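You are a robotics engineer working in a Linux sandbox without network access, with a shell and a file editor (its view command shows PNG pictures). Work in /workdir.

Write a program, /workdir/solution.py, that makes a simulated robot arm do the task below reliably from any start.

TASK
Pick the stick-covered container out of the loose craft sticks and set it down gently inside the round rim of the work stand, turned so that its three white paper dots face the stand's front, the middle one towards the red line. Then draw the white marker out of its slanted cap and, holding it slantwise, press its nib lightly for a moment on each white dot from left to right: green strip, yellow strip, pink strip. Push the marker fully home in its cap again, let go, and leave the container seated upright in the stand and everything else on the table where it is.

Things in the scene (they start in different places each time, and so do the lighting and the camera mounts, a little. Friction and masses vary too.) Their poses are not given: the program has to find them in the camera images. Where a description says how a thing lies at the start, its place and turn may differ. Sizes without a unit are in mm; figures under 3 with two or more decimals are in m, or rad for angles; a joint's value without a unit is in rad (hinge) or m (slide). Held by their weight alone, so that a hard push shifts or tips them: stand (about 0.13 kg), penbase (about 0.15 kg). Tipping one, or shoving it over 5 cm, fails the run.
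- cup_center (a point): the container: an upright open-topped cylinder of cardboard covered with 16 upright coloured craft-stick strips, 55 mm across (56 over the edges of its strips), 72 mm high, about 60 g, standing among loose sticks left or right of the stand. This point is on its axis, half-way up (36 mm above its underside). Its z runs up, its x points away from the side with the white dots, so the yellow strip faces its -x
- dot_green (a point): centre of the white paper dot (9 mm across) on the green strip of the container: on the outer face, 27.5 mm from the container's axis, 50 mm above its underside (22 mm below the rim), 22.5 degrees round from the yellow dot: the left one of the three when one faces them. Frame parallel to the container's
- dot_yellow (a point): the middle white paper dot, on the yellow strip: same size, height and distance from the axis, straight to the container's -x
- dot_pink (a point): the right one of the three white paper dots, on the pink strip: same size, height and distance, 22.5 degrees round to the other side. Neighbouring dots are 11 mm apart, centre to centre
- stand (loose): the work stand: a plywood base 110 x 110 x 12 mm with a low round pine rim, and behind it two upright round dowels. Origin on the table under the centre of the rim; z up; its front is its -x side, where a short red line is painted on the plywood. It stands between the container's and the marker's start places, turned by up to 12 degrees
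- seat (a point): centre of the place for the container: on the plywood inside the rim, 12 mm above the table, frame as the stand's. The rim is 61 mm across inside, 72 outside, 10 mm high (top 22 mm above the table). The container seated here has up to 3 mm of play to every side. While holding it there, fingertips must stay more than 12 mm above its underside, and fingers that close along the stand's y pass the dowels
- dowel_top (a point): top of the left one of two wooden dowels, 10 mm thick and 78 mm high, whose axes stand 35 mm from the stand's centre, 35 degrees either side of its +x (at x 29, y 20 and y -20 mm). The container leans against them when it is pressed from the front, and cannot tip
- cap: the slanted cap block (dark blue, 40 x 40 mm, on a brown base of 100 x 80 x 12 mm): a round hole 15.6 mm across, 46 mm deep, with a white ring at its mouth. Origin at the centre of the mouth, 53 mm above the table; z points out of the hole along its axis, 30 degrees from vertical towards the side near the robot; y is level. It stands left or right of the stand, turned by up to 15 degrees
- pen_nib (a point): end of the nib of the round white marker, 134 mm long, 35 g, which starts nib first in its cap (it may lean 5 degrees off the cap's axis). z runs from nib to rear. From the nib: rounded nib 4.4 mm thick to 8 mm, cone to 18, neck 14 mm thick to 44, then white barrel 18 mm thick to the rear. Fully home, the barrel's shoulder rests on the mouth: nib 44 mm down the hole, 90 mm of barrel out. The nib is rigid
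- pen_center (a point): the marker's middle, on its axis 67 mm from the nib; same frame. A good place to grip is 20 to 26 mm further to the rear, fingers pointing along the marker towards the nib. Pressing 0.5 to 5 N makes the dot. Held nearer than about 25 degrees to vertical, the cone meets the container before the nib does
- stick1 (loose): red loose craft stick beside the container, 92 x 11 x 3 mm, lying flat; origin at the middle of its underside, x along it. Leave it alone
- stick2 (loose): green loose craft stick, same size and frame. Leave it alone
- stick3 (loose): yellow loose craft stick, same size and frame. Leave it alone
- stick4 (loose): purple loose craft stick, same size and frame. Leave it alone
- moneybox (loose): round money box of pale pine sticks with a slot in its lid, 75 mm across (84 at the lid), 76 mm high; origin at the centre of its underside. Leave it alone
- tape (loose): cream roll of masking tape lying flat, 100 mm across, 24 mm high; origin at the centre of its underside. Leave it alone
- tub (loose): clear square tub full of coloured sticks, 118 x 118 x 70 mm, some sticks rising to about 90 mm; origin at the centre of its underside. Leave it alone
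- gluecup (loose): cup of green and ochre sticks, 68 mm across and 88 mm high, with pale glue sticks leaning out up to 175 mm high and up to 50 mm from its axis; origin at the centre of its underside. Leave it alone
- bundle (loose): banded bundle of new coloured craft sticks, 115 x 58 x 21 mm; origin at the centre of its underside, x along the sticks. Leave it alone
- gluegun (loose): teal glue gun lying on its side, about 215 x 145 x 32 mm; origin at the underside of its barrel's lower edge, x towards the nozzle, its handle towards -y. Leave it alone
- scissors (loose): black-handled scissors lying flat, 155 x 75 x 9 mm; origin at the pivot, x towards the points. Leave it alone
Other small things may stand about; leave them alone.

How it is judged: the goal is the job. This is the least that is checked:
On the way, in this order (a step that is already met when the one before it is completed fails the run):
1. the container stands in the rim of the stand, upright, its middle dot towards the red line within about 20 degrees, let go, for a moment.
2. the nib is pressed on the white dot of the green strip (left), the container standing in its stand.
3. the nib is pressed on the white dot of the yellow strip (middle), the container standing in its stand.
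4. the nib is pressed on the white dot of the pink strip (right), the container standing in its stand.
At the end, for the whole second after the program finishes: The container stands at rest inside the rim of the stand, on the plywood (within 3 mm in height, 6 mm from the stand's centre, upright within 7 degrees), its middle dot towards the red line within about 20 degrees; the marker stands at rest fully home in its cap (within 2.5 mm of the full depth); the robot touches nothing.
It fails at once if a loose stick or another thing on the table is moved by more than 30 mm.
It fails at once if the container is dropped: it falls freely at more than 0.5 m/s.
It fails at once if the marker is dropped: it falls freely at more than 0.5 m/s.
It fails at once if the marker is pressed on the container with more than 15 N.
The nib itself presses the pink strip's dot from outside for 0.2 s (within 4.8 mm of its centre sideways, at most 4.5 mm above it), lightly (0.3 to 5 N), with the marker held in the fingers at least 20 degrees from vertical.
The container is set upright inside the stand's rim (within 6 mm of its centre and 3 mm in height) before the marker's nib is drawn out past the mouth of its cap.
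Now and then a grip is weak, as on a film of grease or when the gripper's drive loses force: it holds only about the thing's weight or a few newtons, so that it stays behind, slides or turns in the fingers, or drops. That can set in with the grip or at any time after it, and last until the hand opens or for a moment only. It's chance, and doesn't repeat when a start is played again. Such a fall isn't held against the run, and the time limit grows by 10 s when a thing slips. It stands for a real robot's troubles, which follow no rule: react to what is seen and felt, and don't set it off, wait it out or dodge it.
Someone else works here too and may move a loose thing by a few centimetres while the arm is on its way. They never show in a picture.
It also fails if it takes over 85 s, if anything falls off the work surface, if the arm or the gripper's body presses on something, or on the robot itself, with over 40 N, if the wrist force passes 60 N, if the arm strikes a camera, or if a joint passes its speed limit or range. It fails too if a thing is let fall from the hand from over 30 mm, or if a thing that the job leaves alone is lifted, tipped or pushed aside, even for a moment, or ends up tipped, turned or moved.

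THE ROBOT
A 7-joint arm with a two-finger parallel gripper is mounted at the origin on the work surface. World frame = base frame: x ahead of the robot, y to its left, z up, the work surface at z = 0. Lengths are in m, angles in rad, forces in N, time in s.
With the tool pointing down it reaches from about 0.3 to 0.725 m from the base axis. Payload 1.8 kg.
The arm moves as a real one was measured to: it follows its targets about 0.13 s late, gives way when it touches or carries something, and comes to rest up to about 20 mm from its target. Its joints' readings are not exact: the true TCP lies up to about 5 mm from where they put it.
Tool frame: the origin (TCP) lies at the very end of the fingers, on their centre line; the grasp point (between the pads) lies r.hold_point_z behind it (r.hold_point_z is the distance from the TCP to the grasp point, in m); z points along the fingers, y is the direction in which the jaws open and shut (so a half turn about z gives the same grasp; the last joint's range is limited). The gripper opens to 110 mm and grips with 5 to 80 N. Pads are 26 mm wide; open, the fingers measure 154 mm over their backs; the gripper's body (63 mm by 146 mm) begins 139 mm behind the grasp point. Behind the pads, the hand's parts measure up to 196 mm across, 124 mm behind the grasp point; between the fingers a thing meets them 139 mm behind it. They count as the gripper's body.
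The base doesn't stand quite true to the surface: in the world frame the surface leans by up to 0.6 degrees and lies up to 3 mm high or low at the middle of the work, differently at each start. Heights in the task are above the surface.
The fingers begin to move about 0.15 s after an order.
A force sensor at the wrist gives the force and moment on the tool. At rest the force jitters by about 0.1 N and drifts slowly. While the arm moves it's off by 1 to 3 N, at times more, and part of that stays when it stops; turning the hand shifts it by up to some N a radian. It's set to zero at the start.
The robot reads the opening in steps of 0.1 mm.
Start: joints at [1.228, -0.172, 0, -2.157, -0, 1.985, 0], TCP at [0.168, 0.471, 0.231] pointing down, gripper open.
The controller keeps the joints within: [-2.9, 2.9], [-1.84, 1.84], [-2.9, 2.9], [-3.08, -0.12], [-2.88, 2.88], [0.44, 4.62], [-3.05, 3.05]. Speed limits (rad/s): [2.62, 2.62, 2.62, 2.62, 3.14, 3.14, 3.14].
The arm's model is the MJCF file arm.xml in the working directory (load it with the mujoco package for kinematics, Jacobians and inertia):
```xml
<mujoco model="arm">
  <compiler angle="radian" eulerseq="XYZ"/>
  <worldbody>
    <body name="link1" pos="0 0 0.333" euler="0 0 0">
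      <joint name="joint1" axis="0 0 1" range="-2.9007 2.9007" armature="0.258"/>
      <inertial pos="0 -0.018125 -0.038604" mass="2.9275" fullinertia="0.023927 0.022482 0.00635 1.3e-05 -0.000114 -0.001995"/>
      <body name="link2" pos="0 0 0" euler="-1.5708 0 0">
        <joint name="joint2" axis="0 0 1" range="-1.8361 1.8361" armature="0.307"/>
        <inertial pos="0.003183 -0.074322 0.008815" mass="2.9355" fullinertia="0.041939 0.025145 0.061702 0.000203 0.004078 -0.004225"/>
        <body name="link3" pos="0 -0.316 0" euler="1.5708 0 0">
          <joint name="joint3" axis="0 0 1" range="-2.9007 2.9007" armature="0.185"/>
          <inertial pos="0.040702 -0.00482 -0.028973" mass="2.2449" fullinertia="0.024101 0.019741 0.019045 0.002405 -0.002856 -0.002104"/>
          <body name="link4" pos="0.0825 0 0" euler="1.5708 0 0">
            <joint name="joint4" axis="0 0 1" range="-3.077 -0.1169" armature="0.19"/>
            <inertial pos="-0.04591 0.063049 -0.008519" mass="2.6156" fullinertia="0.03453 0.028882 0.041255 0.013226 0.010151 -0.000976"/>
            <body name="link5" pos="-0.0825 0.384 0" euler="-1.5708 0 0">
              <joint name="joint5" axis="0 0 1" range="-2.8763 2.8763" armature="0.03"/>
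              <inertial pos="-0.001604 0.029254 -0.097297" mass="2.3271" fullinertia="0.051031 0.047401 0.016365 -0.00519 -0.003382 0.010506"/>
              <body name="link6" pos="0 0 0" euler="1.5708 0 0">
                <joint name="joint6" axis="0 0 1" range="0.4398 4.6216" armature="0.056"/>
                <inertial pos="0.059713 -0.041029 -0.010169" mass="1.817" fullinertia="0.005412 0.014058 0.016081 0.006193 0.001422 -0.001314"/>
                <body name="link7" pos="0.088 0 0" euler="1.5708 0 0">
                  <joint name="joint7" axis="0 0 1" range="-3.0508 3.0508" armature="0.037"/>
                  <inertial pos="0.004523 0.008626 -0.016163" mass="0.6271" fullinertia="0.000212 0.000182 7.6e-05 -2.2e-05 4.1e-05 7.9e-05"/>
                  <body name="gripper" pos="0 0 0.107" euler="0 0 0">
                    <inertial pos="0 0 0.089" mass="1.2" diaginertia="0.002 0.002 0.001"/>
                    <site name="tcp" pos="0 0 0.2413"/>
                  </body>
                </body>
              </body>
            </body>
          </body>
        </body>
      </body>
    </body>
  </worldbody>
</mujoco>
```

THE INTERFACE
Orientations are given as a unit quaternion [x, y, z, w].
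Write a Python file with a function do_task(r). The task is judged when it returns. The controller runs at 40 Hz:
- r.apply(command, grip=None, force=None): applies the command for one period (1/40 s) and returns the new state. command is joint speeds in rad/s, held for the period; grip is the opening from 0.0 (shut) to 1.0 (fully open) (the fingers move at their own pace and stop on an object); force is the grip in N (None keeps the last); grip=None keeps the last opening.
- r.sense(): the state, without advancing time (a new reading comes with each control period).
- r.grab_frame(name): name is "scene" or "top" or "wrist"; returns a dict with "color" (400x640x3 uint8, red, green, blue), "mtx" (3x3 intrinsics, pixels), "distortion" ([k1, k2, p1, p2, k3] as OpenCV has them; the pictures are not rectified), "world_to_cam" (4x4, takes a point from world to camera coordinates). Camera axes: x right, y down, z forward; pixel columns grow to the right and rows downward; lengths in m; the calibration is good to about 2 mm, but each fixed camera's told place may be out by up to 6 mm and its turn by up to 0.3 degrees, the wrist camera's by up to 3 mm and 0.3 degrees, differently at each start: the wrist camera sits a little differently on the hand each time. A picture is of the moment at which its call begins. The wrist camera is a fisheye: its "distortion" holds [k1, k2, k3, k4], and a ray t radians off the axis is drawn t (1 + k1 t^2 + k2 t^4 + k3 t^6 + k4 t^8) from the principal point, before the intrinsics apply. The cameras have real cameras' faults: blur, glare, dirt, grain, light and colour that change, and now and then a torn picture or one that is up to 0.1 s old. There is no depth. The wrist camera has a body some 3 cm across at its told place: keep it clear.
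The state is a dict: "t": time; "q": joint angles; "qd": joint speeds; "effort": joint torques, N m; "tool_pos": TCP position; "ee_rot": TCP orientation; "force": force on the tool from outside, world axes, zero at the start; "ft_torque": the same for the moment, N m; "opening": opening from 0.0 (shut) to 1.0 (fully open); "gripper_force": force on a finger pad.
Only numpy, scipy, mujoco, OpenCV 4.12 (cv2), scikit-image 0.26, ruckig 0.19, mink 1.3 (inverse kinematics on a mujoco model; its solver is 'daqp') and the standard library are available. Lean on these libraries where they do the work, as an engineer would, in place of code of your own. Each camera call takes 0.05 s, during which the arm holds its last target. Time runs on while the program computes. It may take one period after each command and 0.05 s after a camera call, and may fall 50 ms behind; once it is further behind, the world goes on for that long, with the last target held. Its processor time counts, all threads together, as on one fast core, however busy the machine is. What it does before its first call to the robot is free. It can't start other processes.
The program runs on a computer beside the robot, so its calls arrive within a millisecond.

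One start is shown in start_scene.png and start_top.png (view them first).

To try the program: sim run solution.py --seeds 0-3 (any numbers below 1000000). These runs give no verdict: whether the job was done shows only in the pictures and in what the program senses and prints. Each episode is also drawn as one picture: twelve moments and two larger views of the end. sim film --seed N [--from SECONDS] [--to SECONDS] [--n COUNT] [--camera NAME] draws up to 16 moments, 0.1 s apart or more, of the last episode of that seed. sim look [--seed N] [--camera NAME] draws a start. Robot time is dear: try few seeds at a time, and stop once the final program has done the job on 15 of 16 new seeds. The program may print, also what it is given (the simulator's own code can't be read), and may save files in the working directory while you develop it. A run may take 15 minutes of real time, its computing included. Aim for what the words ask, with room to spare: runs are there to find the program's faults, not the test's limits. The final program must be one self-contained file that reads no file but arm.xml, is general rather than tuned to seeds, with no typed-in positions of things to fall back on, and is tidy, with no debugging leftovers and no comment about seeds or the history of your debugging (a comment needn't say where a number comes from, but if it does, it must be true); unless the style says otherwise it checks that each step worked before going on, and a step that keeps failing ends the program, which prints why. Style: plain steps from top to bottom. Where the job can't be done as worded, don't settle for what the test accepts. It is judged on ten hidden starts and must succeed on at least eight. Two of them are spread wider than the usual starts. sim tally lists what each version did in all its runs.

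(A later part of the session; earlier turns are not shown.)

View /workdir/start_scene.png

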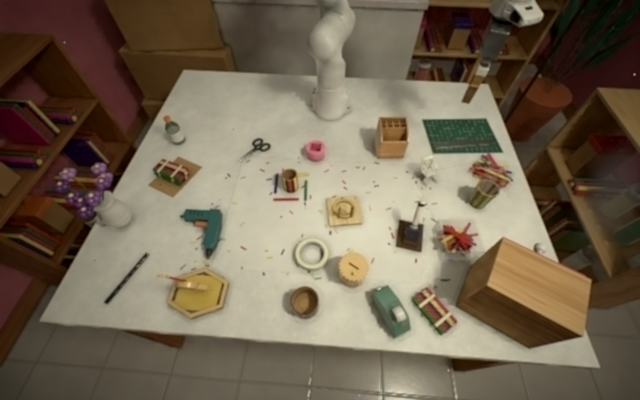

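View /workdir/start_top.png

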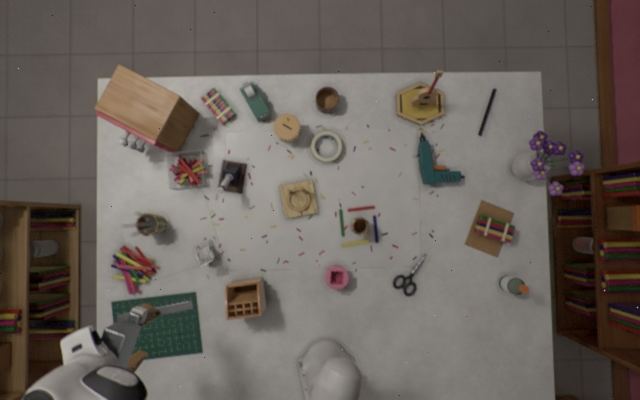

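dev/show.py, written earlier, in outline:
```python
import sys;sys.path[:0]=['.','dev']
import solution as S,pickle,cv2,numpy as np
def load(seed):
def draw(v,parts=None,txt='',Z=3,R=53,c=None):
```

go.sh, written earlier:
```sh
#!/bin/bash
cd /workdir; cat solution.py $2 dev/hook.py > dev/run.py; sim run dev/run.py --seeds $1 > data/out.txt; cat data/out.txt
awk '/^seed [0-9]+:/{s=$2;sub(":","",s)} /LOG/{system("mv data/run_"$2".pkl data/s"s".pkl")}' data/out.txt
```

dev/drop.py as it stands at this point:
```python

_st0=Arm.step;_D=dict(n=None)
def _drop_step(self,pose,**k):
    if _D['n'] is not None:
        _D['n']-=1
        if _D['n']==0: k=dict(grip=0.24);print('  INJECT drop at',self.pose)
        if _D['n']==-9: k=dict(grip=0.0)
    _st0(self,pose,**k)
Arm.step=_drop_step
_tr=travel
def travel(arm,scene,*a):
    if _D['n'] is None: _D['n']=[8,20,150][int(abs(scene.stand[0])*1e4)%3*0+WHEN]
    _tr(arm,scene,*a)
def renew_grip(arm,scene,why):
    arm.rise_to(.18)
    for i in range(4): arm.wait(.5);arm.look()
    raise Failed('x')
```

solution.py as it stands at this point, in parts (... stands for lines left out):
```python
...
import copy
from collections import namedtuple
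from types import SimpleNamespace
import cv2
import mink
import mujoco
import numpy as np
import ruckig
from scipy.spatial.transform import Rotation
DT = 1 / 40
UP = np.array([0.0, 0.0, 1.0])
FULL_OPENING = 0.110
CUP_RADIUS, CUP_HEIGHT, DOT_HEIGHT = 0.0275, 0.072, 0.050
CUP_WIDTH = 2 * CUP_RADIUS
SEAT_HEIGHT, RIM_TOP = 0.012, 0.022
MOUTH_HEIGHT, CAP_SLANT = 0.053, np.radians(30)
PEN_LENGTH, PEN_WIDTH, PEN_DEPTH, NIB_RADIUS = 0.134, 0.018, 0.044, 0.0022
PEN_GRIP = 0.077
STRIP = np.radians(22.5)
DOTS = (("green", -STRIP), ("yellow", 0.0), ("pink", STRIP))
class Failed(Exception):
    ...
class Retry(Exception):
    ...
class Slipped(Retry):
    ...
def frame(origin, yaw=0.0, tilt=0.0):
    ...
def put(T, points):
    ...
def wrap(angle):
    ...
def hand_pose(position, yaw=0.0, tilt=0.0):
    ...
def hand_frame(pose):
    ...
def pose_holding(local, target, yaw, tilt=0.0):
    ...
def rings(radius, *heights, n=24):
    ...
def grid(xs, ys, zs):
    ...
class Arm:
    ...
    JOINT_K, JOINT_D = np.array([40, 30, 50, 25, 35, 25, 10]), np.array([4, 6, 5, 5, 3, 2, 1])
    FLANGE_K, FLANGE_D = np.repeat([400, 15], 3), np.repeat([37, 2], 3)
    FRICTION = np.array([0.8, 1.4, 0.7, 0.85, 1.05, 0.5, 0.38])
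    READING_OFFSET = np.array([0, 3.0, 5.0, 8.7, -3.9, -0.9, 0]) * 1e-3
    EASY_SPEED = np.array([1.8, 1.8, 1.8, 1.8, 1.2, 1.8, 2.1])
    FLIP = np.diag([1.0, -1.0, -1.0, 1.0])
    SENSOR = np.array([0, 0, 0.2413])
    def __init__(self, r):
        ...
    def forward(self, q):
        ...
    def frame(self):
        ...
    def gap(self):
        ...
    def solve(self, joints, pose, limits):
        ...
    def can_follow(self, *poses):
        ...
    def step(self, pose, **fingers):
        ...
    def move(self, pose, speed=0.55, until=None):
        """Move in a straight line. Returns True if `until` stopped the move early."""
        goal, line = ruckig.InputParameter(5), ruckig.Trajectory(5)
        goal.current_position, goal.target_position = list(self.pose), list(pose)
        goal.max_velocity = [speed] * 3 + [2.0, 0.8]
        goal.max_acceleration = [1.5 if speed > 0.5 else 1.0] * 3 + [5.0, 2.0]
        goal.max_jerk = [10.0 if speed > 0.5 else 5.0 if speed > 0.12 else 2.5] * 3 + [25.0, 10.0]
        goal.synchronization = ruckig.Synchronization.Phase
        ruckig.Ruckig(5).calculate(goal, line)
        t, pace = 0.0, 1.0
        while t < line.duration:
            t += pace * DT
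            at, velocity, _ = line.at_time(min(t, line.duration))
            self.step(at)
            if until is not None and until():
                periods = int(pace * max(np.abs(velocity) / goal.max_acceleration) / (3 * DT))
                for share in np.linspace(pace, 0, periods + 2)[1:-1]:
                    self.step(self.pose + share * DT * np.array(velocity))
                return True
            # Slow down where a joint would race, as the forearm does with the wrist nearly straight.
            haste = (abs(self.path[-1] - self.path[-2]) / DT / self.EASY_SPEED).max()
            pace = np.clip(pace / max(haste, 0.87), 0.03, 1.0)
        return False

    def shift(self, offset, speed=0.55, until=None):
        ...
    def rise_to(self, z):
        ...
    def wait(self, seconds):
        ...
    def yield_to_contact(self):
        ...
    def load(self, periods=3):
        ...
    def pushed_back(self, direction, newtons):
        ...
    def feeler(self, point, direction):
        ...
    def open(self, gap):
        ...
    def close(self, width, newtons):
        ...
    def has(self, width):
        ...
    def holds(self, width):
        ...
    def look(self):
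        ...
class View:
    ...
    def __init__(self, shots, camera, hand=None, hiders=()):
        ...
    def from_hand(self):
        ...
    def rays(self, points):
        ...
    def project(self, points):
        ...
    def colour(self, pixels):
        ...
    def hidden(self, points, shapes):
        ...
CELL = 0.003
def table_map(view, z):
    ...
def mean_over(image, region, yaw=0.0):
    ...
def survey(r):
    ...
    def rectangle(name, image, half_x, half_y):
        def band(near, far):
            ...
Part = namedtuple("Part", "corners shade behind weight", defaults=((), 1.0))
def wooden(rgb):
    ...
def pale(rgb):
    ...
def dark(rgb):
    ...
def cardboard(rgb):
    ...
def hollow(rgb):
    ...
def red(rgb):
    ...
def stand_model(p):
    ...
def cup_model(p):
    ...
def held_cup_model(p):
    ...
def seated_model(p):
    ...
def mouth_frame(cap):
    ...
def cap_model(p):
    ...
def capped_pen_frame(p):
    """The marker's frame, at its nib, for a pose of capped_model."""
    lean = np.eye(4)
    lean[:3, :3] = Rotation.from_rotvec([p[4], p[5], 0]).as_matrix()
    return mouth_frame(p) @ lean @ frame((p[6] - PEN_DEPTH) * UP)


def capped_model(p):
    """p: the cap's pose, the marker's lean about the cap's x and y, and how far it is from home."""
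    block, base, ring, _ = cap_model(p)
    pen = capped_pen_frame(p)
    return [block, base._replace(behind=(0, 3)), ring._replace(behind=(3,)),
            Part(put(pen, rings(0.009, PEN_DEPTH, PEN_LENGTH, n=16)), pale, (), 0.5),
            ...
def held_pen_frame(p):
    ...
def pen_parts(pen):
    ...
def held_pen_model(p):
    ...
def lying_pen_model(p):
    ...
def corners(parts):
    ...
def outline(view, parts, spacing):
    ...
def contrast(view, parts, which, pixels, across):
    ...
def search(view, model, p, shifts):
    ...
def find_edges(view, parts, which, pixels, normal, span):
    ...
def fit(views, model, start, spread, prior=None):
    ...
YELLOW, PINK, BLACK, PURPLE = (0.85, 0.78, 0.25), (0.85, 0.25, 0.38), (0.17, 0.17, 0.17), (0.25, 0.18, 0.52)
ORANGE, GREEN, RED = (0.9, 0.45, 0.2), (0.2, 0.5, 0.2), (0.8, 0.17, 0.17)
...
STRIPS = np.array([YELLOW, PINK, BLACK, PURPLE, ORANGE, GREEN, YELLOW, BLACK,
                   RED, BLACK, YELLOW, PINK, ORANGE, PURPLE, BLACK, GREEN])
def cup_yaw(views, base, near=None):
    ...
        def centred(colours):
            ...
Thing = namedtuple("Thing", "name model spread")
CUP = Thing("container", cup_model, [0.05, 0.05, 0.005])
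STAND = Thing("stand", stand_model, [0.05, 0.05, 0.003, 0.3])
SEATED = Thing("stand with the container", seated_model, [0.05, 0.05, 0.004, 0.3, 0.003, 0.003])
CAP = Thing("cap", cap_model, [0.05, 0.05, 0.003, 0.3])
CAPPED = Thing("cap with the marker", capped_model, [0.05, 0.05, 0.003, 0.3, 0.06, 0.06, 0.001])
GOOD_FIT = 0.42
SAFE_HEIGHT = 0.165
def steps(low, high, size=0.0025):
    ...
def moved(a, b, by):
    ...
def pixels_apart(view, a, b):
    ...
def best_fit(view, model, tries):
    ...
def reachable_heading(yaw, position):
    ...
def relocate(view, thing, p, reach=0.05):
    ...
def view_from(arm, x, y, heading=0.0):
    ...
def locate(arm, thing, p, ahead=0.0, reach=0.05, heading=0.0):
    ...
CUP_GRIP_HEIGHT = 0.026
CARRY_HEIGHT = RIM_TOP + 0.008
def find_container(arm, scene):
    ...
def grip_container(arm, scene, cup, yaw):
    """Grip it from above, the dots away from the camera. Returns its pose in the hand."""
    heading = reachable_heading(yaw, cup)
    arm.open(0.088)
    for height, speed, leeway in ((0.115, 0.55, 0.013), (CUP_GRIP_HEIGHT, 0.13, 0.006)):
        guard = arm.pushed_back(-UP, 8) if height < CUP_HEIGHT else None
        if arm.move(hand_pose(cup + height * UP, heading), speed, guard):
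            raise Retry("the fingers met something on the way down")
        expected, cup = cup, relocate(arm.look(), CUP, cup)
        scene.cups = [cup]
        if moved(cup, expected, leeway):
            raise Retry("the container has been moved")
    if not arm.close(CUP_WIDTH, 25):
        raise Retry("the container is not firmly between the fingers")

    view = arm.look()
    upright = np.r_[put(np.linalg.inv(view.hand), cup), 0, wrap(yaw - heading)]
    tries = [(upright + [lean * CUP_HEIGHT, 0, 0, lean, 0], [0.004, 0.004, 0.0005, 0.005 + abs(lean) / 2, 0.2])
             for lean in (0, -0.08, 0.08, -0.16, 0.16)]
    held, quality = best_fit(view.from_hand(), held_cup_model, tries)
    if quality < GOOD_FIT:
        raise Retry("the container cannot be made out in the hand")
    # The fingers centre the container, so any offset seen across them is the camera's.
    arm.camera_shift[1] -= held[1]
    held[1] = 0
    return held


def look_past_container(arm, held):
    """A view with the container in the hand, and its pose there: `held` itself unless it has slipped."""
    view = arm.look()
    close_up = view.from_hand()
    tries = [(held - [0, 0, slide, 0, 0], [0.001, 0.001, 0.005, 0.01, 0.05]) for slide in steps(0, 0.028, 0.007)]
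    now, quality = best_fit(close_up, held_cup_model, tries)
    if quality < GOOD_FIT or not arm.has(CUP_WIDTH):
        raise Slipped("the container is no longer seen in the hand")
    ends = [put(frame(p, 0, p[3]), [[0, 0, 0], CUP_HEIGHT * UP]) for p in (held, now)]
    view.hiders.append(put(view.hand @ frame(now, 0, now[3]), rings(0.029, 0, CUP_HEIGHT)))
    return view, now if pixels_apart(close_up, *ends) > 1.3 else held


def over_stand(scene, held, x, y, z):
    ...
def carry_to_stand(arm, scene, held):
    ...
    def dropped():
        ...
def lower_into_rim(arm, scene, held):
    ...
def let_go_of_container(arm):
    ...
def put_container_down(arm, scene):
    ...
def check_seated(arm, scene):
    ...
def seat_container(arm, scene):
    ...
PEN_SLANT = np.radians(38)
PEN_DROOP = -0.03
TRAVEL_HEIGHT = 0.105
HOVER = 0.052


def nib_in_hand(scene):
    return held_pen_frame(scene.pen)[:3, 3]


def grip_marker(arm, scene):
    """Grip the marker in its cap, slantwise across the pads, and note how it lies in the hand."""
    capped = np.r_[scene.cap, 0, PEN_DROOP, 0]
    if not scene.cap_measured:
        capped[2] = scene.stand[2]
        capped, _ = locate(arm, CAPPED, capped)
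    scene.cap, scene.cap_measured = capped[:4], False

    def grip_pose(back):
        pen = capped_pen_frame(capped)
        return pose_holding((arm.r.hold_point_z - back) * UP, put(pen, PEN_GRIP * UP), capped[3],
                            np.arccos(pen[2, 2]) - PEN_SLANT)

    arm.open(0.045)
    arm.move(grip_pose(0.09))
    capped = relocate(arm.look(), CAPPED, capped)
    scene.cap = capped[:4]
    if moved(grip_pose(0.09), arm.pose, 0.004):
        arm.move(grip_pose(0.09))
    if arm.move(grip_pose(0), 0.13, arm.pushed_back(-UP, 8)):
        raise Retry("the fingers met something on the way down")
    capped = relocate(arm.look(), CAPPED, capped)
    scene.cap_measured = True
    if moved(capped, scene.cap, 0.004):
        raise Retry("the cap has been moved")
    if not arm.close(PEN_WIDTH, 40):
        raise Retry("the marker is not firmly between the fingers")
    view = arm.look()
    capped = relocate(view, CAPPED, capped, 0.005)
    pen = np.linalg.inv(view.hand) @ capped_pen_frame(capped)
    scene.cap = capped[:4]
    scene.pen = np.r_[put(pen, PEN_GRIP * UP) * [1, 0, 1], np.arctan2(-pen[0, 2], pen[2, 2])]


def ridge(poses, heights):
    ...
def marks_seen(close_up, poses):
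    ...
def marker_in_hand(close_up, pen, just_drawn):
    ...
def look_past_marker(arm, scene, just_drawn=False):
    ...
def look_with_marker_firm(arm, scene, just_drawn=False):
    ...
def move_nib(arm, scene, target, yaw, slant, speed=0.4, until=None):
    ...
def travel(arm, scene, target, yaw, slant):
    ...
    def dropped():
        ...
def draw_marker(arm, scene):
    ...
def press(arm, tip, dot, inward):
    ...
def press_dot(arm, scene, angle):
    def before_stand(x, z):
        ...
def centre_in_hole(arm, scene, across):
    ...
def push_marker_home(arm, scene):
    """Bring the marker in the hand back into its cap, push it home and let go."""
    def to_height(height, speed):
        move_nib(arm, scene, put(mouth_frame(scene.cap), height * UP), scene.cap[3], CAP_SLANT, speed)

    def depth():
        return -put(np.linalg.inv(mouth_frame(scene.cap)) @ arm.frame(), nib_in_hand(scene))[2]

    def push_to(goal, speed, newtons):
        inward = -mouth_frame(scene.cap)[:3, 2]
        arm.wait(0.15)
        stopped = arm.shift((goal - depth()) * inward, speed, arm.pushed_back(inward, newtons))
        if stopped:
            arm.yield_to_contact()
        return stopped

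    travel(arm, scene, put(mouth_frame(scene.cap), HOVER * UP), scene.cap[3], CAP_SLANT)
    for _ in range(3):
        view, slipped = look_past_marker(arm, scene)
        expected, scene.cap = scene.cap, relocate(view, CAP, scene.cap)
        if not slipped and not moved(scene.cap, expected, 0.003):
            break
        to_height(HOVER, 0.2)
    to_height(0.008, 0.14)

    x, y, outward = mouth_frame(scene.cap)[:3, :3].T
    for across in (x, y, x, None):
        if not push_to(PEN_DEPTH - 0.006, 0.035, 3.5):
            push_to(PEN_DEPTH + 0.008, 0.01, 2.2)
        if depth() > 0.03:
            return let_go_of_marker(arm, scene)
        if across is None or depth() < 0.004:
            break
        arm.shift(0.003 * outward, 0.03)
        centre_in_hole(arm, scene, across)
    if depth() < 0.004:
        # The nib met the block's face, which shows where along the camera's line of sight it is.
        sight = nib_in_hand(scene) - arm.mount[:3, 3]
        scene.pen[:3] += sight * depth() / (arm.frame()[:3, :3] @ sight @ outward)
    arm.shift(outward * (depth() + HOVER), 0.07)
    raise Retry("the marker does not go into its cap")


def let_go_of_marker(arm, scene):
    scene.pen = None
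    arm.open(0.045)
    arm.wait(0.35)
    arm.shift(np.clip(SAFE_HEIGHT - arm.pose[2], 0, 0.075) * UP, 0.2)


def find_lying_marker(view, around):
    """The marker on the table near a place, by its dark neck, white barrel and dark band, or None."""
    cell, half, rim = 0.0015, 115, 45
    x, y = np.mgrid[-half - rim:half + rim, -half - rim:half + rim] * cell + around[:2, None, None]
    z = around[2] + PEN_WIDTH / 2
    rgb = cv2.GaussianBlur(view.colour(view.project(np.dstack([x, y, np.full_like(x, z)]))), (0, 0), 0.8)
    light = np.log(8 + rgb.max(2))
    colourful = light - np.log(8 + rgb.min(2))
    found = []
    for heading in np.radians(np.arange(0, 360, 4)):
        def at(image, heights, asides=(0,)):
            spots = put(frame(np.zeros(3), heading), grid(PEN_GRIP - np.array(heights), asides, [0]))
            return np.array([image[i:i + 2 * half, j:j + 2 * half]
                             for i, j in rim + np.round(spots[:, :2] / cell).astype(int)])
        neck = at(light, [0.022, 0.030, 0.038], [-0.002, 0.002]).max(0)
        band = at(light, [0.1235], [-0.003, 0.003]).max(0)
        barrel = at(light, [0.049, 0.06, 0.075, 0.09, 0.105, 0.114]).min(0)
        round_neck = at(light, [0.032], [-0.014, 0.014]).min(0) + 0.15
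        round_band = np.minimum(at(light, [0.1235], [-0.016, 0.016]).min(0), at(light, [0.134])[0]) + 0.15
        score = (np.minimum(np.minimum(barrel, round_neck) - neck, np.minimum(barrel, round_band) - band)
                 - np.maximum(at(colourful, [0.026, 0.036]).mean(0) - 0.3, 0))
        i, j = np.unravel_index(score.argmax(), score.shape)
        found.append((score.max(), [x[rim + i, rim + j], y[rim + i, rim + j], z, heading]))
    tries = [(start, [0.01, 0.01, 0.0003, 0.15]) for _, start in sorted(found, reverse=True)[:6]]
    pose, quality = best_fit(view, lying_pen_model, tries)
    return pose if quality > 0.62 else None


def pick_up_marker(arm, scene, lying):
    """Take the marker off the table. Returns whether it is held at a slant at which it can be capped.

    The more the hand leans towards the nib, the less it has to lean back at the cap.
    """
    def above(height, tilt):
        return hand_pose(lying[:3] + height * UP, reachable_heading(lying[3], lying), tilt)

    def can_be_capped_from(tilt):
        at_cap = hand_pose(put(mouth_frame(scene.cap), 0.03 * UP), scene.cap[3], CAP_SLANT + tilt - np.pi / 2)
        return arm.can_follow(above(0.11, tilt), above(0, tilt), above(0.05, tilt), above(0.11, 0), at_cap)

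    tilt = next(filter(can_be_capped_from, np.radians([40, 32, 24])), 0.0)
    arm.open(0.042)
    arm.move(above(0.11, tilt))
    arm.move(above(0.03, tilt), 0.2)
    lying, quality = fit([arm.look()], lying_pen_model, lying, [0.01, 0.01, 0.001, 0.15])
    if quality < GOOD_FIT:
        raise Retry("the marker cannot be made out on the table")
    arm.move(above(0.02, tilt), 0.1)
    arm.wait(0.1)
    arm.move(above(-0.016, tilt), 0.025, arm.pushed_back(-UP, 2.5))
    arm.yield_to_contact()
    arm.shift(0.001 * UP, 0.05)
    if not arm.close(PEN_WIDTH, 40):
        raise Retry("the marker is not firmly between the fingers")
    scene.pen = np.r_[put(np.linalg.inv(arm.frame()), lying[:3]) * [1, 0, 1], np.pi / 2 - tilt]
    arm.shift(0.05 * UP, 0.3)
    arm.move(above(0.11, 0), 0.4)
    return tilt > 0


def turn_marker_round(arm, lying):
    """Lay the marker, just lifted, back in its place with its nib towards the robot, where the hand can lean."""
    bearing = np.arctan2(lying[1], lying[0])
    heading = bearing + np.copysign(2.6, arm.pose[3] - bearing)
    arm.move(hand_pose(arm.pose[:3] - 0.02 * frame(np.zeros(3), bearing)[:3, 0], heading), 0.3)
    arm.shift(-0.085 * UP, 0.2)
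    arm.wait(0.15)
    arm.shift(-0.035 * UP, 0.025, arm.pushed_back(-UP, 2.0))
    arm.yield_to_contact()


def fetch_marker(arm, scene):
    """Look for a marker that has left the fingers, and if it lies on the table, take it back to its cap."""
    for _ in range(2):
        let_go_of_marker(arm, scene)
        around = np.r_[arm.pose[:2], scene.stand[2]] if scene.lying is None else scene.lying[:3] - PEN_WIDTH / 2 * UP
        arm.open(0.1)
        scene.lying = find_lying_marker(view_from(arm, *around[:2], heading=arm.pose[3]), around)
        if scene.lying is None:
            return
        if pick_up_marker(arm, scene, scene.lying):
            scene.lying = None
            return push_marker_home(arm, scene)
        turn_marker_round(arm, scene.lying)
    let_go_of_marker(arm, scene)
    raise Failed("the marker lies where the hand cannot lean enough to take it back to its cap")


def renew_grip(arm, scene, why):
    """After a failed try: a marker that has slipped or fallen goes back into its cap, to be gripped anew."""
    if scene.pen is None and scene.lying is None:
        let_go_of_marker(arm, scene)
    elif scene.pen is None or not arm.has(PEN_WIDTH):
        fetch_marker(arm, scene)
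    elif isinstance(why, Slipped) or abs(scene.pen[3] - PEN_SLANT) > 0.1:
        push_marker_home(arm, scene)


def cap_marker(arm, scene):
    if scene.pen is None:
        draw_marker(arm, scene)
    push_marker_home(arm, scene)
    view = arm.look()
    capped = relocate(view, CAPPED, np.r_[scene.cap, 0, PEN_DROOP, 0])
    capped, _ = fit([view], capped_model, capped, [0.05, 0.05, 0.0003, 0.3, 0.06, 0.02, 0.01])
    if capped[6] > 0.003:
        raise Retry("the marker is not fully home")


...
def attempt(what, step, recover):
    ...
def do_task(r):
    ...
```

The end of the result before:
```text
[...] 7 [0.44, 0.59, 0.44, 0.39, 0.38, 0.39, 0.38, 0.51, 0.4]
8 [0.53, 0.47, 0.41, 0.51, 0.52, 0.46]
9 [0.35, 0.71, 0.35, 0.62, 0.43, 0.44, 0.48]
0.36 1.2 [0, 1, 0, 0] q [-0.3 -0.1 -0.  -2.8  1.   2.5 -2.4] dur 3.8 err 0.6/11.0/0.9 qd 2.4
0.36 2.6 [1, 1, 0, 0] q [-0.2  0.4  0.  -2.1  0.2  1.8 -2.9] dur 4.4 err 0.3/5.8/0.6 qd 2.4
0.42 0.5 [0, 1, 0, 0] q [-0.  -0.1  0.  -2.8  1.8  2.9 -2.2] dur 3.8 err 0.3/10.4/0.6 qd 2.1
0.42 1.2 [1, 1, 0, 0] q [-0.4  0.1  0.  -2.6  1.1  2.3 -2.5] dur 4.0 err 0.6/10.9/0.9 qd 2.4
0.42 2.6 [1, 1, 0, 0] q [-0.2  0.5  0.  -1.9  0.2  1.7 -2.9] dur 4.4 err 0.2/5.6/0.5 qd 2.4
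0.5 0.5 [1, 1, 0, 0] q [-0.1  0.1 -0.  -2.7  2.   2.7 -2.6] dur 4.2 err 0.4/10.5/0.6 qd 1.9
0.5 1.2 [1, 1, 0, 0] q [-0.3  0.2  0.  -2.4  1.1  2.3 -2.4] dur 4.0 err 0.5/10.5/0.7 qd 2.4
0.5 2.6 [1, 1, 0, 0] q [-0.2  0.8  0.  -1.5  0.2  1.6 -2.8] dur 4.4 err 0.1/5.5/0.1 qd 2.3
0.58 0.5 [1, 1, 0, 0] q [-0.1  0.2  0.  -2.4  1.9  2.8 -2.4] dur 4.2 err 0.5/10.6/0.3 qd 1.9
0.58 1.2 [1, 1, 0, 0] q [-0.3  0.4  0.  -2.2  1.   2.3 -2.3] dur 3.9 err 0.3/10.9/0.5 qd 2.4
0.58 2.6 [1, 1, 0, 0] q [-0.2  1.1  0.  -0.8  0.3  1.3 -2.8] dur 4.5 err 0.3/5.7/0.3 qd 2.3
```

```bash
cd /workdir; cat > dev/t_ly2.py <<'E'
import sys;sys.path[:0]=['.','dev']
from show import *;from solution import *;import inspect
exec(inspect.getsource(find_lying_marker).replace("return pose if quality > 0.62 else None","return pose,quality,max(found)[0]"))
T=[]
for sd in range(1,10):
    L=load(sd)
    for v in L['V']:
        if v.hand[2,3]>.15 and v.state['opening']>.3:
            p,q,s=find_lying_marker(v,np.r_[v.eye[:2],0])
            if q>.58:T.append(draw(v,lying_pen_model(p),f'{sd} {q:.2f} {s:.2f}',3,55))
    # empty vs. full cap
    e=[f for f in L['fits'] if f['model']=='cap_model'][0];c=[f for f in L['fits'] if f['model']=='capped_model' and len(f['views'])==1 and f['q']>.55]
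    o=[]
    for f in [e]+c[:4]:
        v=L['V'][f['views'][0]];v.hiders=v.hiders[:2];o.append((round(float(fit([v],cap_model,f['p'][:4],CAP.spread)[1]),2),round(float(fit([v],capped_model,np.r_[f['p'][:4],0,-.05,0],CAPPED.spread)[1]),2)))
    print(sd,o)
sheet(T,5)
E
python dev/t_ly2.py
```

View /workdir/data/m.png

```text
1 [(0.99, 0.61), (0.78, 0.76), (0.83, 0.8), (0.86, 0.76), (0.78, 0.65)]
2 [(1.0, 0.59), (0.82, 0.73), (0.78, 0.76), (0.83, 0.76), (0.81, 0.67)]
3 [(0.98, 0.6), (0.71, 0.74), (0.65, 0.76), (0.7, 0.7), (0.7, 0.7)]
4 [(0.99, 0.64), (0.81, 0.81), (0.82, 0.8), (0.8, 0.67), (0.81, 0.62)]
5 [(0.99, 0.62), (0.8, 0.74), (0.79, 0.7), (0.82, 0.74), (0.82, 0.75)]
6 [(1.0, 0.64), (0.8, 0.73), (0.8, 0.73), (0.78, 0.76), (0.79, 0.67)]
7 [(0.99, 0.61), (0.69, 0.76), (0.7, 0.8), (0.72, 0.75), (0.75, 0.71)]
8 [(0.88, 0.5), (0.81, 0.72), (0.83, 0.81), (0.81, 0.68), (0.74, 0.65)]
9 [(0.97, 0.61), (0.79, 0.74), (0.82, 0.69), (0.8, 0.64), (0.81, 0.64)]
```

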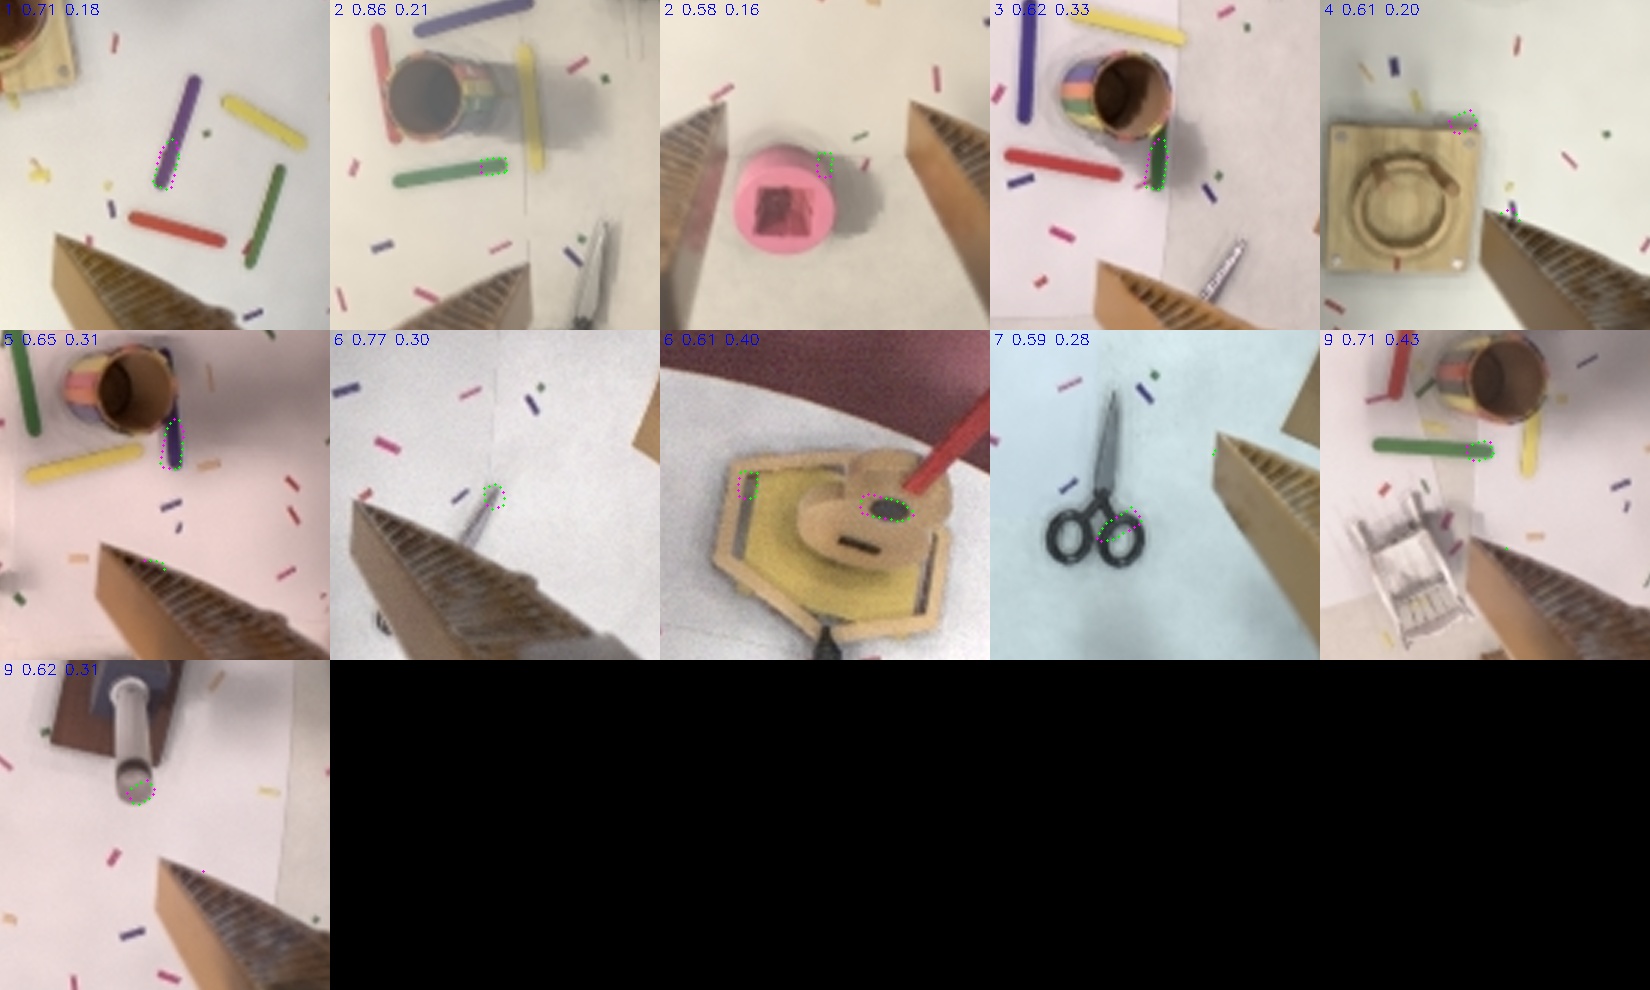

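```bash
cd /workdir; python - <<'E'
exec(open('dev/ed.py').read())
rep('''    rgb = cv2.GaussianBlur(view.colour(view.project(np.dstack([x, y, np.full_like(x, z)]))), (0, 0), 0.8)
    light = np.log(8 + rgb.max(2))
    colourful = light - np.log(8 + rgb.min(2))
''','''    table = np.dstack([x, y, np.full_like(x, z)])
    rgb = cv2.GaussianBlur(view.colour(view.project(table)), (0, 0), 0.8)
    light = np.log(8 + rgb.max(2))
    colourful = light - np.log(8 + rgb.min(2)) + 10 * view.hidden(table, view.hiders)
''')
rep("np.maximum(at(colourful, [0.026, 0.036]).mean(0) - 0.3, 0))","np.maximum(at(colourful, [0.026, 0.036, 0.1235]).mean(0) - 0.3, 0))")
rep('''def find_lying_marker''','''def marker_in_cap(view, cap):
    """The marker's pose in the cap, or None if the empty cap fits the picture much better."""
    cap, empty = fit([view], cap_model, relocate(view, CAP, cap), [0.01, 0.01, 0.0003, 0.1])
    capped, full = fit([view], capped_model, np.r_[cap, 0, PEN_DROOP, 0], [0.01, 0.01, 0.0003, 0.1, 0.06, 0.02, 0.01])
    return capped if full > empty - 0.24 else None


def find_lying_marker''')
between('def fetch_marker','def renew_grip','''def fetch_marker(arm, scene):
    """Look for a marker that has left the fingers and, unless it is in its cap, take it back there."""
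    if scene.lying is None:
        scene.lying = np.r_[arm.pose[:2], scene.stand[2] + PEN_WIDTH / 2]
    for _ in range(2):
        let_go_of_marker(arm, scene)
        arm.open(0.1)
        view = view_from(arm, *scene.lying[:2], heading=arm.pose[3])
        if not moved(scene.lying, scene.cap, 0.13) and marker_in_cap(view, scene.cap) is not None:
            scene.lying = None
            return
        lying = find_lying_marker(view, scene.lying)
        if lying is None:
            scene.lying[0] -= 0.07
            raise Retry("the fallen marker is not to be seen")
        scene.lying = lying
        if pick_up_marker(arm, scene, lying):
            scene.lying = None
            return push_marker_home(arm, scene)
        turn_marker_round(arm, lying)
    let_go_of_marker(arm, scene)
    raise Failed("the marker lies where the hand cannot lean enough to take it back to its cap")


''')
rep("    z = around[2] + PEN_WIDTH / 2\n","    z = around[2]\n")
between("    view = arm.look()\n    capped = relocate(view, CAPPED, np.r_[scene.cap, 0, PEN_DROOP, 0])","        raise Retry(\"the marker is not fully home",'''    capped = marker_in_cap(arm.look(), scene.cap)
    if capped is None:
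        scene.lying = np.r_[scene.cap[:2], scene.cap[2] + PEN_WIDTH / 2]
        raise Retry("the marker is not in its cap")
    if capped[6] > 0.003:
''')
save()
d=open('dev/drop.py').read();d=d[:d.index('def renew_grip')].replace("[8,20,150][int(abs(scene.stand[0])*1e4)%3*0+WHEN]","WHEN");open('dev/drop.py','w').write(d)
E
python dev/t_ly2.py >/dev/null; cp data/m.png data/m2.png
(echo "WHEN=20"; cat dev/drop.py) > dev/x.py; dev/go.sh 10 dev/x.py | grep -v yaw; (echo "WHEN=150"; cat dev/drop.py) > dev/x.py; dev/go.sh 11 dev/x.py | grep -v yaw
```

```text
seed 10: ran (43.73 s, 0.73 s of it while the program computed)
  peaks (forces smoothed over 0.04 s; joint_speed as a share of its limit): {'wrist_N': 4.64, 'joint_speed': 0.61}
  printed:
      t7.7 held [-0.0001  0.     -0.0263 -0.0006  0.0114] -0.0023
      down at [ 0.5159 -0.0077 -0.0018]
      stand [ 0.5154 -0.0077 -0.0022 -0.0604]
      t17.6 seated [ 0.5168 -0.0074 -0.001  -0.058  -0.0009 -0.0003] -0.7
    pressing the green dot: the marker has slipped
      INJECT drop at [ 0.3581 -0.2889  0.1436  0.0986 -0.103 ]
      t29.9 nib in cap [ 0.0002  0.0001 -0.0519] [ 0.4268 -0.2819 -0.0025  0.099 ] [0.0022 0.0002 0.019  0.6266] stand [ 0.5168 -0.0074 -0.001  -0.058  -0.0009 -0.0003]
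    pressing the green dot: the marker is not firmly between the fingers
    pressing the green dot: the marker is not firmly between the fingers
    pressing the green dot: the marker is not firmly between the fingers
    Stopped: pressing the green dot keeps failing: the marker is not firmly between the fingers.
      WEAK [23.9417 16.947   2.7835] [24.0667 16.947   2.6816] 0.15
      final [ 0.4267 -0.282  -0.0025  0.1008  0.029  -0.0587 -0.0001]
      minq {'cup': 0.67, 'held_cup': 0.62, 'stand': 0.92, 'seated': 0.89, 'capped': 0.55, 'held_pen': 0.75, 'cap': 0.99}
    LOG 21021264
seed 10 drawn, picture: /workdir/pics/film_24_10.png
1 run
seed 11: ran (48.33 s, 0.41 s of it while the program computed)
  peaks (forces smoothed over 0.04 s; joint_speed as a share of its limit): {'wrist_N': 7.91, 'joint_speed': 0.64}
  printed:
      t7.6 held [ 0.      0.     -0.0263 -0.0008 -0.0048] 0.0006
      down at [ 0.6478 -0.0629 -0.0047]
      stand [ 0.6476 -0.0628 -0.0053 -0.1838]
      t17.5 seated [ 0.6483 -0.0644 -0.0045 -0.1809 -0.0007 -0.0003] 1.4
      INJECT drop at [ 0.5772 -0.0396  0.0979 -0.1819  0.    ]
      t29.5 press False dur 0.8 f -0.01 max 0.09 touch -3.5 end 0.7 side -0.0 z 0.3
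    pressing the green dot: the grip on the marker has gone weak
      t30.0 nib in cap [ 0.088   0.2549 -0.0415] [ 0.5213 -0.2993 -0.0049  0.0105] [-0.0008 -0.0003  0.0184  0.6676] stand [ 0.6484 -0.0633 -0.0045 -0.1819 -0.0013 -0.0004]
      t42.5 nib in cap [-0.1197  0.2339  0.0183] [ 0.5213 -0.2993 -0.0049  0.0105] [-0.0003 -0.      0.007   1.5708] stand [ 0.6484 -0.0633 -0.0045 -0.1819 -0.0013 -0.0004]
    Traceback (most recent call last):
      File "/workdir/dev/run.py", line 1273, in do_task
        try: _task(r)
             ~~~~~^^^
      File "/workdir/dev/run.py", line 1218, in do_task
        attempt(f"pressing the {colour} dot", lambda: press_dot(arm, scene, angle),
        ~~~~~~~^^^^^^^^^^^^^^^^^^^^^^^^^^^^^^^^^^^^^^^^^^^^^^^^^^^^^^^^^^^^^^^^^^^^
      File "/workdir/dev/run.py", line 1199, in attempt
        recover(why)
        ~~~~~~~^^^^^
      File "/workdir/dev/run.py", line 1219, in <lambda>
        lambda why: renew_grip(arm, scene, why))
                    ~~~~~~~~~~^^^^^^^^^^^^^^^^^
      File "/workdir/dev/run.py", line 1174, in renew_grip
        fetch_marker(arm, scene)
        ~~~~~~~~~~~~^^^^^^^^^^^^
      File "/workdir/dev/run.py", line 1161, in fetch_marker
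        if pick_up_marker(arm, scene, lying):
           ~~~~~~~~~~~~~~^^^^^^^^^^^^^^^^^^^
      File "/workdir/dev/run.py", line 1117, in pick_up_marker
        arm.move(above(0.03, tilt), 0.2)
        ~~~~~~~~^^^^^^^^^^^^^^^^^^^^^^^^
      File "/workdir/dev/run.py", line 182, in move
        ruckig.Ruckig(5).calculate(goal, line)
        ~~~~~~~~~~~~~~~~~~~~~~~~~~^^^^^^^^^^^^
    ruckig.RuckigError: 
    [ruckig] error in step 1, dof: 2 input: 
    inp.synchronization = Synchronization.Phase
    inp.current_position = [0.4740048370792856, -0.03019584519324512, 0.1145456381510818, -2.666984050422826, 0.6981317007977318]
    inp.current_velocity = [0, 0, 0, 0, 0]
    inp.current_acceleration = [0, 0, 0, 0, 0]
    inp.target_position = [0.4740048370792855, -0.03019584519324512, 0.03454563815108178, -2.666984050422826, 0.6981317007977318]
    inp.target_velocity = [0, 0, 0, 0, 0]
    inp.target_acceleration = [0, 0, 0, 0, 0]
    inp.max_velocity = [0.2, 0.2, 0.2, 2, 0.8]
    inp.max_acceleration = [1, 1, 1, 5, 2]
    inp.max_jerk = [5, 5, 5, 25, 10]
    inp.max_position = [inf, inf, inf, inf, inf]
    inp.min_position = [-inf, -inf, -inf, -inf, -inf]
    
    
      WEAK [35.875  42.0489  5.0228] [43.     44.8521  0.5021] 0.875
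      final [0.6477 0.071  0.0045 0.8177]
      minq {'cup': 0.68, 'held_cup': 0.71, 'stand': 0.91, 'seated': 0.85, 'capped': 0.64, 'held_pen': 0.68, 'lying_pen': 0.75}
    LOG 21169630
seed 11 drawn, picture: /workdir/pics/film_25_11.png
1 run
```

```bash
cd /workdir; sim film --seed 11 --from 31 --to 47 --n 16 --camera wrist; python dev/show.py 11 18 30
```

View /workdir/data/m.png

```text
picture: /workdir/pics/part_0_11.png
```

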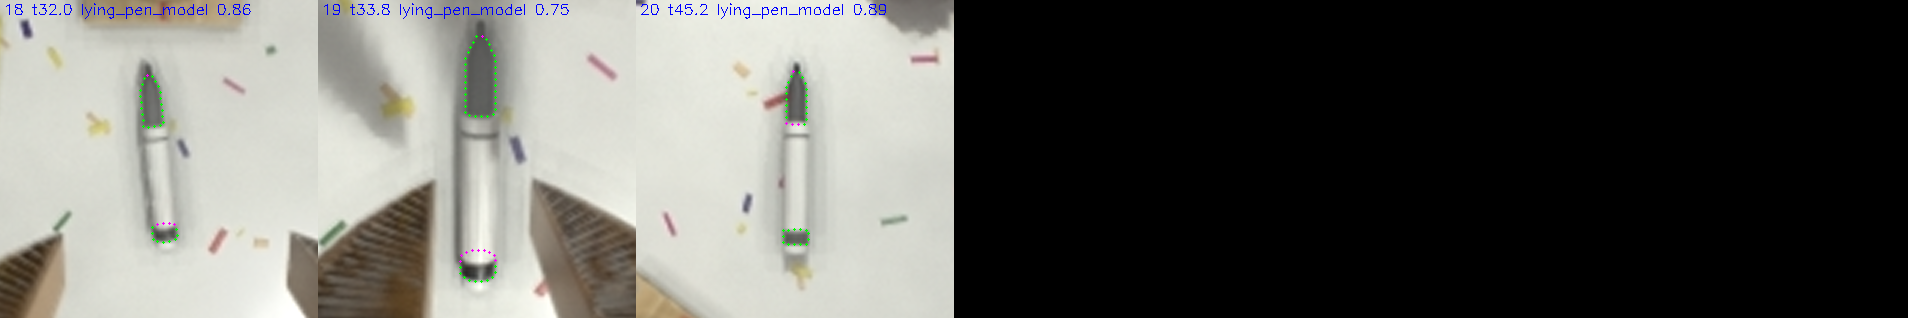

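```bash
cd /workdir; python - <<'E'
exec(open('dev/ed.py').read())
between("        goal, line = ruckig.InputParameter(5)","            # Slow down where",'''        start, change = self.pose, pose - self.pose
        if abs(change).max() < 1e-5:
            return False
        acceleration, jerk = (1.5, 10.0) if speed > 0.5 else (1.0, 5.0) if speed > 0.12 else (1.0, 2.5)
        limits = np.array([[speed] * 3 + [2.0, 0.8], [acceleration] * 3 + [5.0, 2.0], [jerk] * 3 + [25.0, 10.0]])
        goal, line = ruckig.InputParameter(1), ruckig.Trajectory(1)
        goal.current_position, goal.target_position = [0.0], [1.0]
        goal.max_velocity, goal.max_acceleration, goal.max_jerk = 1 / (abs(change) / limits).max(1, keepdims=True)
        ruckig.Ruckig(1).calculate(goal, line)
        t, pace = 0.0, 1.0
        while t < line.duration:
            t += pace * DT
            (share,), (rate,), _ = line.at_time(min(t, line.duration))
            self.step(start + share * change)
            if until is not None and until():
                braking = int(pace * rate / goal.max_acceleration[0] / (3 * DT))
                for fading in np.linspace(pace, 0, braking + 2)[1:-1]:
                    self.step(self.pose + fading * rate * DT * change)
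                return True
''')
rep('''    arm.move(grip_pose(0.09))
    capped = relocate(arm.look(), CAPPED, capped)
    scene.cap = capped[:4]
''','''    arm.move(grip_pose(0.09))
    view = arm.look()
    check_marker_in_cap(view, scene)
    capped = relocate(view, CAPPED, capped)
    scene.cap = capped[:4]
''')
# move marker_in_cap up, next to its first use
i=s.index('def marker_in_cap');j=s.index('def find_lying_marker');blk=s[i:j];s=s[:i]+s[j:]
rep('def grip_marker',blk+'''def check_marker_in_cap(view, scene):
    capped = marker_in_cap(view, scene.cap)
    if capped is None:
        scene.lying = np.r_[scene.cap[:2] - [0.07, 0], scene.cap[2] + PEN_WIDTH / 2]
        raise Retry("the marker is not in its cap")
    return capped


def grip_marker''')
between("    capped = marker_in_cap(arm.look(), scene.cap)","        raise Retry(\"the marker is not fully home","    if check_marker_in_cap(arm.look(), scene)[6] > 0.003:\n")
rep('''    to_height(0.008, 0.14)
''','''    to_height(0.008, 0.14)
    if not arm.has(PEN_WIDTH):
        raise Slipped("the marker has left the fingers")
''')
rep('''    arm.move(above(0.02, tilt), 0.1)
    arm.wait(0.1)
    arm.move(above(-0.016, tilt), 0.025,''','''    arm.move(above(0.012, tilt), 0.1)
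    arm.wait(0.1)
    arm.move(above(-0.016, tilt), 0.025,''')
rep('''    arm.shift(-0.085 * UP, 0.2)
    arm.wait(0.15)
    arm.shift(-0.035 * UP''','''    arm.shift(-0.1 * UP, 0.3)
    arm.wait(0.15)
    arm.shift(-0.025 * UP''')
save()
E
python - <<'E'
import ruckig,numpy as np,time
rng=np.random.default_rng(0);bad=0
for k in range(100000):
    ch=rng.normal(size=5)*10**rng.uniform(-5,0,5)*(rng.random(5)<.5)*[.3,.3,.3,2,.5]
    if abs(ch).max()<1e-5: continue
    sp=rng.choice([.007,.01,.013,.02,.025,.035,.05,.09,.1,.13,.14,.2,.3,.4,.55]);a,j=(1.5,10.) if sp>.5 else (1.,5.) if sp>.12 else (1.,2.5)
    L=np.array([[sp]*3+[2,.8],[a]*3+[5,2],[j]*3+[25,10]]);g,l=ruckig.InputParameter(1),ruckig.Trajectory(1);g.current_position,g.target_position=[0.],[1.]
    g.max_velocity,g.max_acceleration,g.max_jerk=1/(abs(ch)/L).max(1,keepdims=True)
    try: ruckig.Ruckig(1).calculate(g,l);assert abs(l.at_time(l.duration)[0][0]-1)<1e-6
    except Exception as e: bad+=1;last=ch
print('ruckig failures',bad)
E
(echo "WHEN=20"; cat dev/drop.py) > dev/x.py; dev/go.sh 10 dev/x.py | grep -v yaw; (echo "WHEN=150"; cat dev/drop.py) > dev/x.py; dev/go.sh 11 dev/x.py | grep -v yaw
```

```text
seed 10: stopped at 95.01 s: out of time (95.01 s, 0.89 s of it while the program computed)
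  peaks (forces smoothed over 0.04 s; joint_speed as a share of its limit): {'wrist_N': 8.89, 'joint_speed': 0.75}
  printed:
    The grip is weak: gripping again.
      t8.9 held [-0.0001  0.     -0.0263 -0.0008  0.0141] -0.0023
      down at [ 0.5158 -0.0077 -0.0018]
      stand [ 0.5152 -0.0077 -0.0022 -0.0597]
      t18.8 seated [ 0.5163 -0.0074 -0.0009 -0.0587 -0.0005 -0.0002] -0.6
      INJECT drop at [ 0.3729 -0.217   0.1435  0.0602 -0.0648]
    pressing the green dot: the marker has left the fingers
      t27.1 nib in cap [0.0494 0.177  0.0297] [ 0.4264 -0.2819 -0.0023  0.0985] [-0.0002  0.      0.0204  0.6215] stand [ 0.5163 -0.0074 -0.0009 -0.0587 -0.0005 -0.0002]
      t38.6 nib in cap [-0.1142  0.2316  0.0161] [ 0.4264 -0.2819 -0.0023  0.0985] [-0.0002 -0.      0.0056  1.5708] stand [ 0.5163 -0.0074 -0.0009 -0.0587 -0.0005 -0.0002]
    pressing the green dot: the fallen marker is not to be seen
    pressing the green dot: the marker does not go into its cap
      t68.4 nib in cap [ 0.0001  0.0001 -0.0446] [ 0.4235 -0.283  -0.0023  0.1074] [-0.0004  0.0003 -0.0041  0.7988] stand [ 0.5163 -0.0074 -0.0009 -0.0587 -0.0005 -0.0002]
      t79.9 press True dur 1.6 f 0.65 max 0.75 touch -0.3 end 3.3 side 0.0 z -0.9
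      t83.0 press True dur 1.2 f 0.60 max 0.72 touch -0.4 end 1.3 side -0.0 z -0.9
      t85.8 press True dur 1.1 f 0.58 max 0.69 touch -0.2 end 0.9 side 0.1 z -1.1
      t91.8 nib in cap [-0.0001 -0.0001 -0.0428] [ 0.4259 -0.2828 -0.0022  0.1093] [-0.0002  0.0001  0.0209  0.6084] stand [ 0.5199 -0.0084 -0.0009 -0.055   0.0011 -0.0003]
    capping the marker: the marker is not fully home
seed 10 drawn, picture: /workdir/pics/film_26_10.png
1 run
seed 11: stopped at 85.00 s: out of time (85.0 s, 0.85 s of it while the program computed)
  peaks (forces smoothed over 0.04 s; joint_speed as a share of its limit): {'wrist_N': 5.47, 'joint_speed': 0.64}
  printed:
      t7.6 held [-0.0001  0.     -0.0263 -0.0008  0.0044] 0.0007
      down at [ 0.6477 -0.0626 -0.0047]
      stand [ 0.6476 -0.0627 -0.0053 -0.1867]
      t17.6 seated [ 0.6482 -0.0644 -0.0044 -0.1795 -0.0005 -0.0002] 0.3
    The grip is weak: gripping again.
      INJECT drop at [ 0.5774 -0.0388  0.0978 -0.1827  0.    ]
      t31.0 press False dur 0.7 f -0.01 max 0.08 touch -3.6 end 0.7 side -0.1 z 0.3
    pressing the green dot: the grip on the marker has gone weak
      t31.5 nib in cap [ 0.0887  0.2555 -0.0417] [ 0.5213 -0.2993 -0.0049  0.0099] [-0.0011 -0.0002  0.0181  0.6777] stand [ 0.6484 -0.0633 -0.0043 -0.1827 -0.0009 -0.0002]
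      t43.4 nib in cap [-0.0853  0.3086 -0.0022] [ 0.5213 -0.2993 -0.0049  0.0099] [-0.0005 -0.      0.007   1.5708] stand [ 0.6484 -0.0633 -0.0043 -0.1827 -0.0009 -0.0002]
    pressing the green dot: the marker does not go into its cap
    pressing the green dot: the marker does not go into its cap
seed 11 drawn, picture: /workdir/pics/film_27_11.png
1 run
Traceback (most recent call last):
  File "<stdin>", line 1, in <module>
ImportError: libstdc++.so.6: cannot open shared object file: No such file or directory
```

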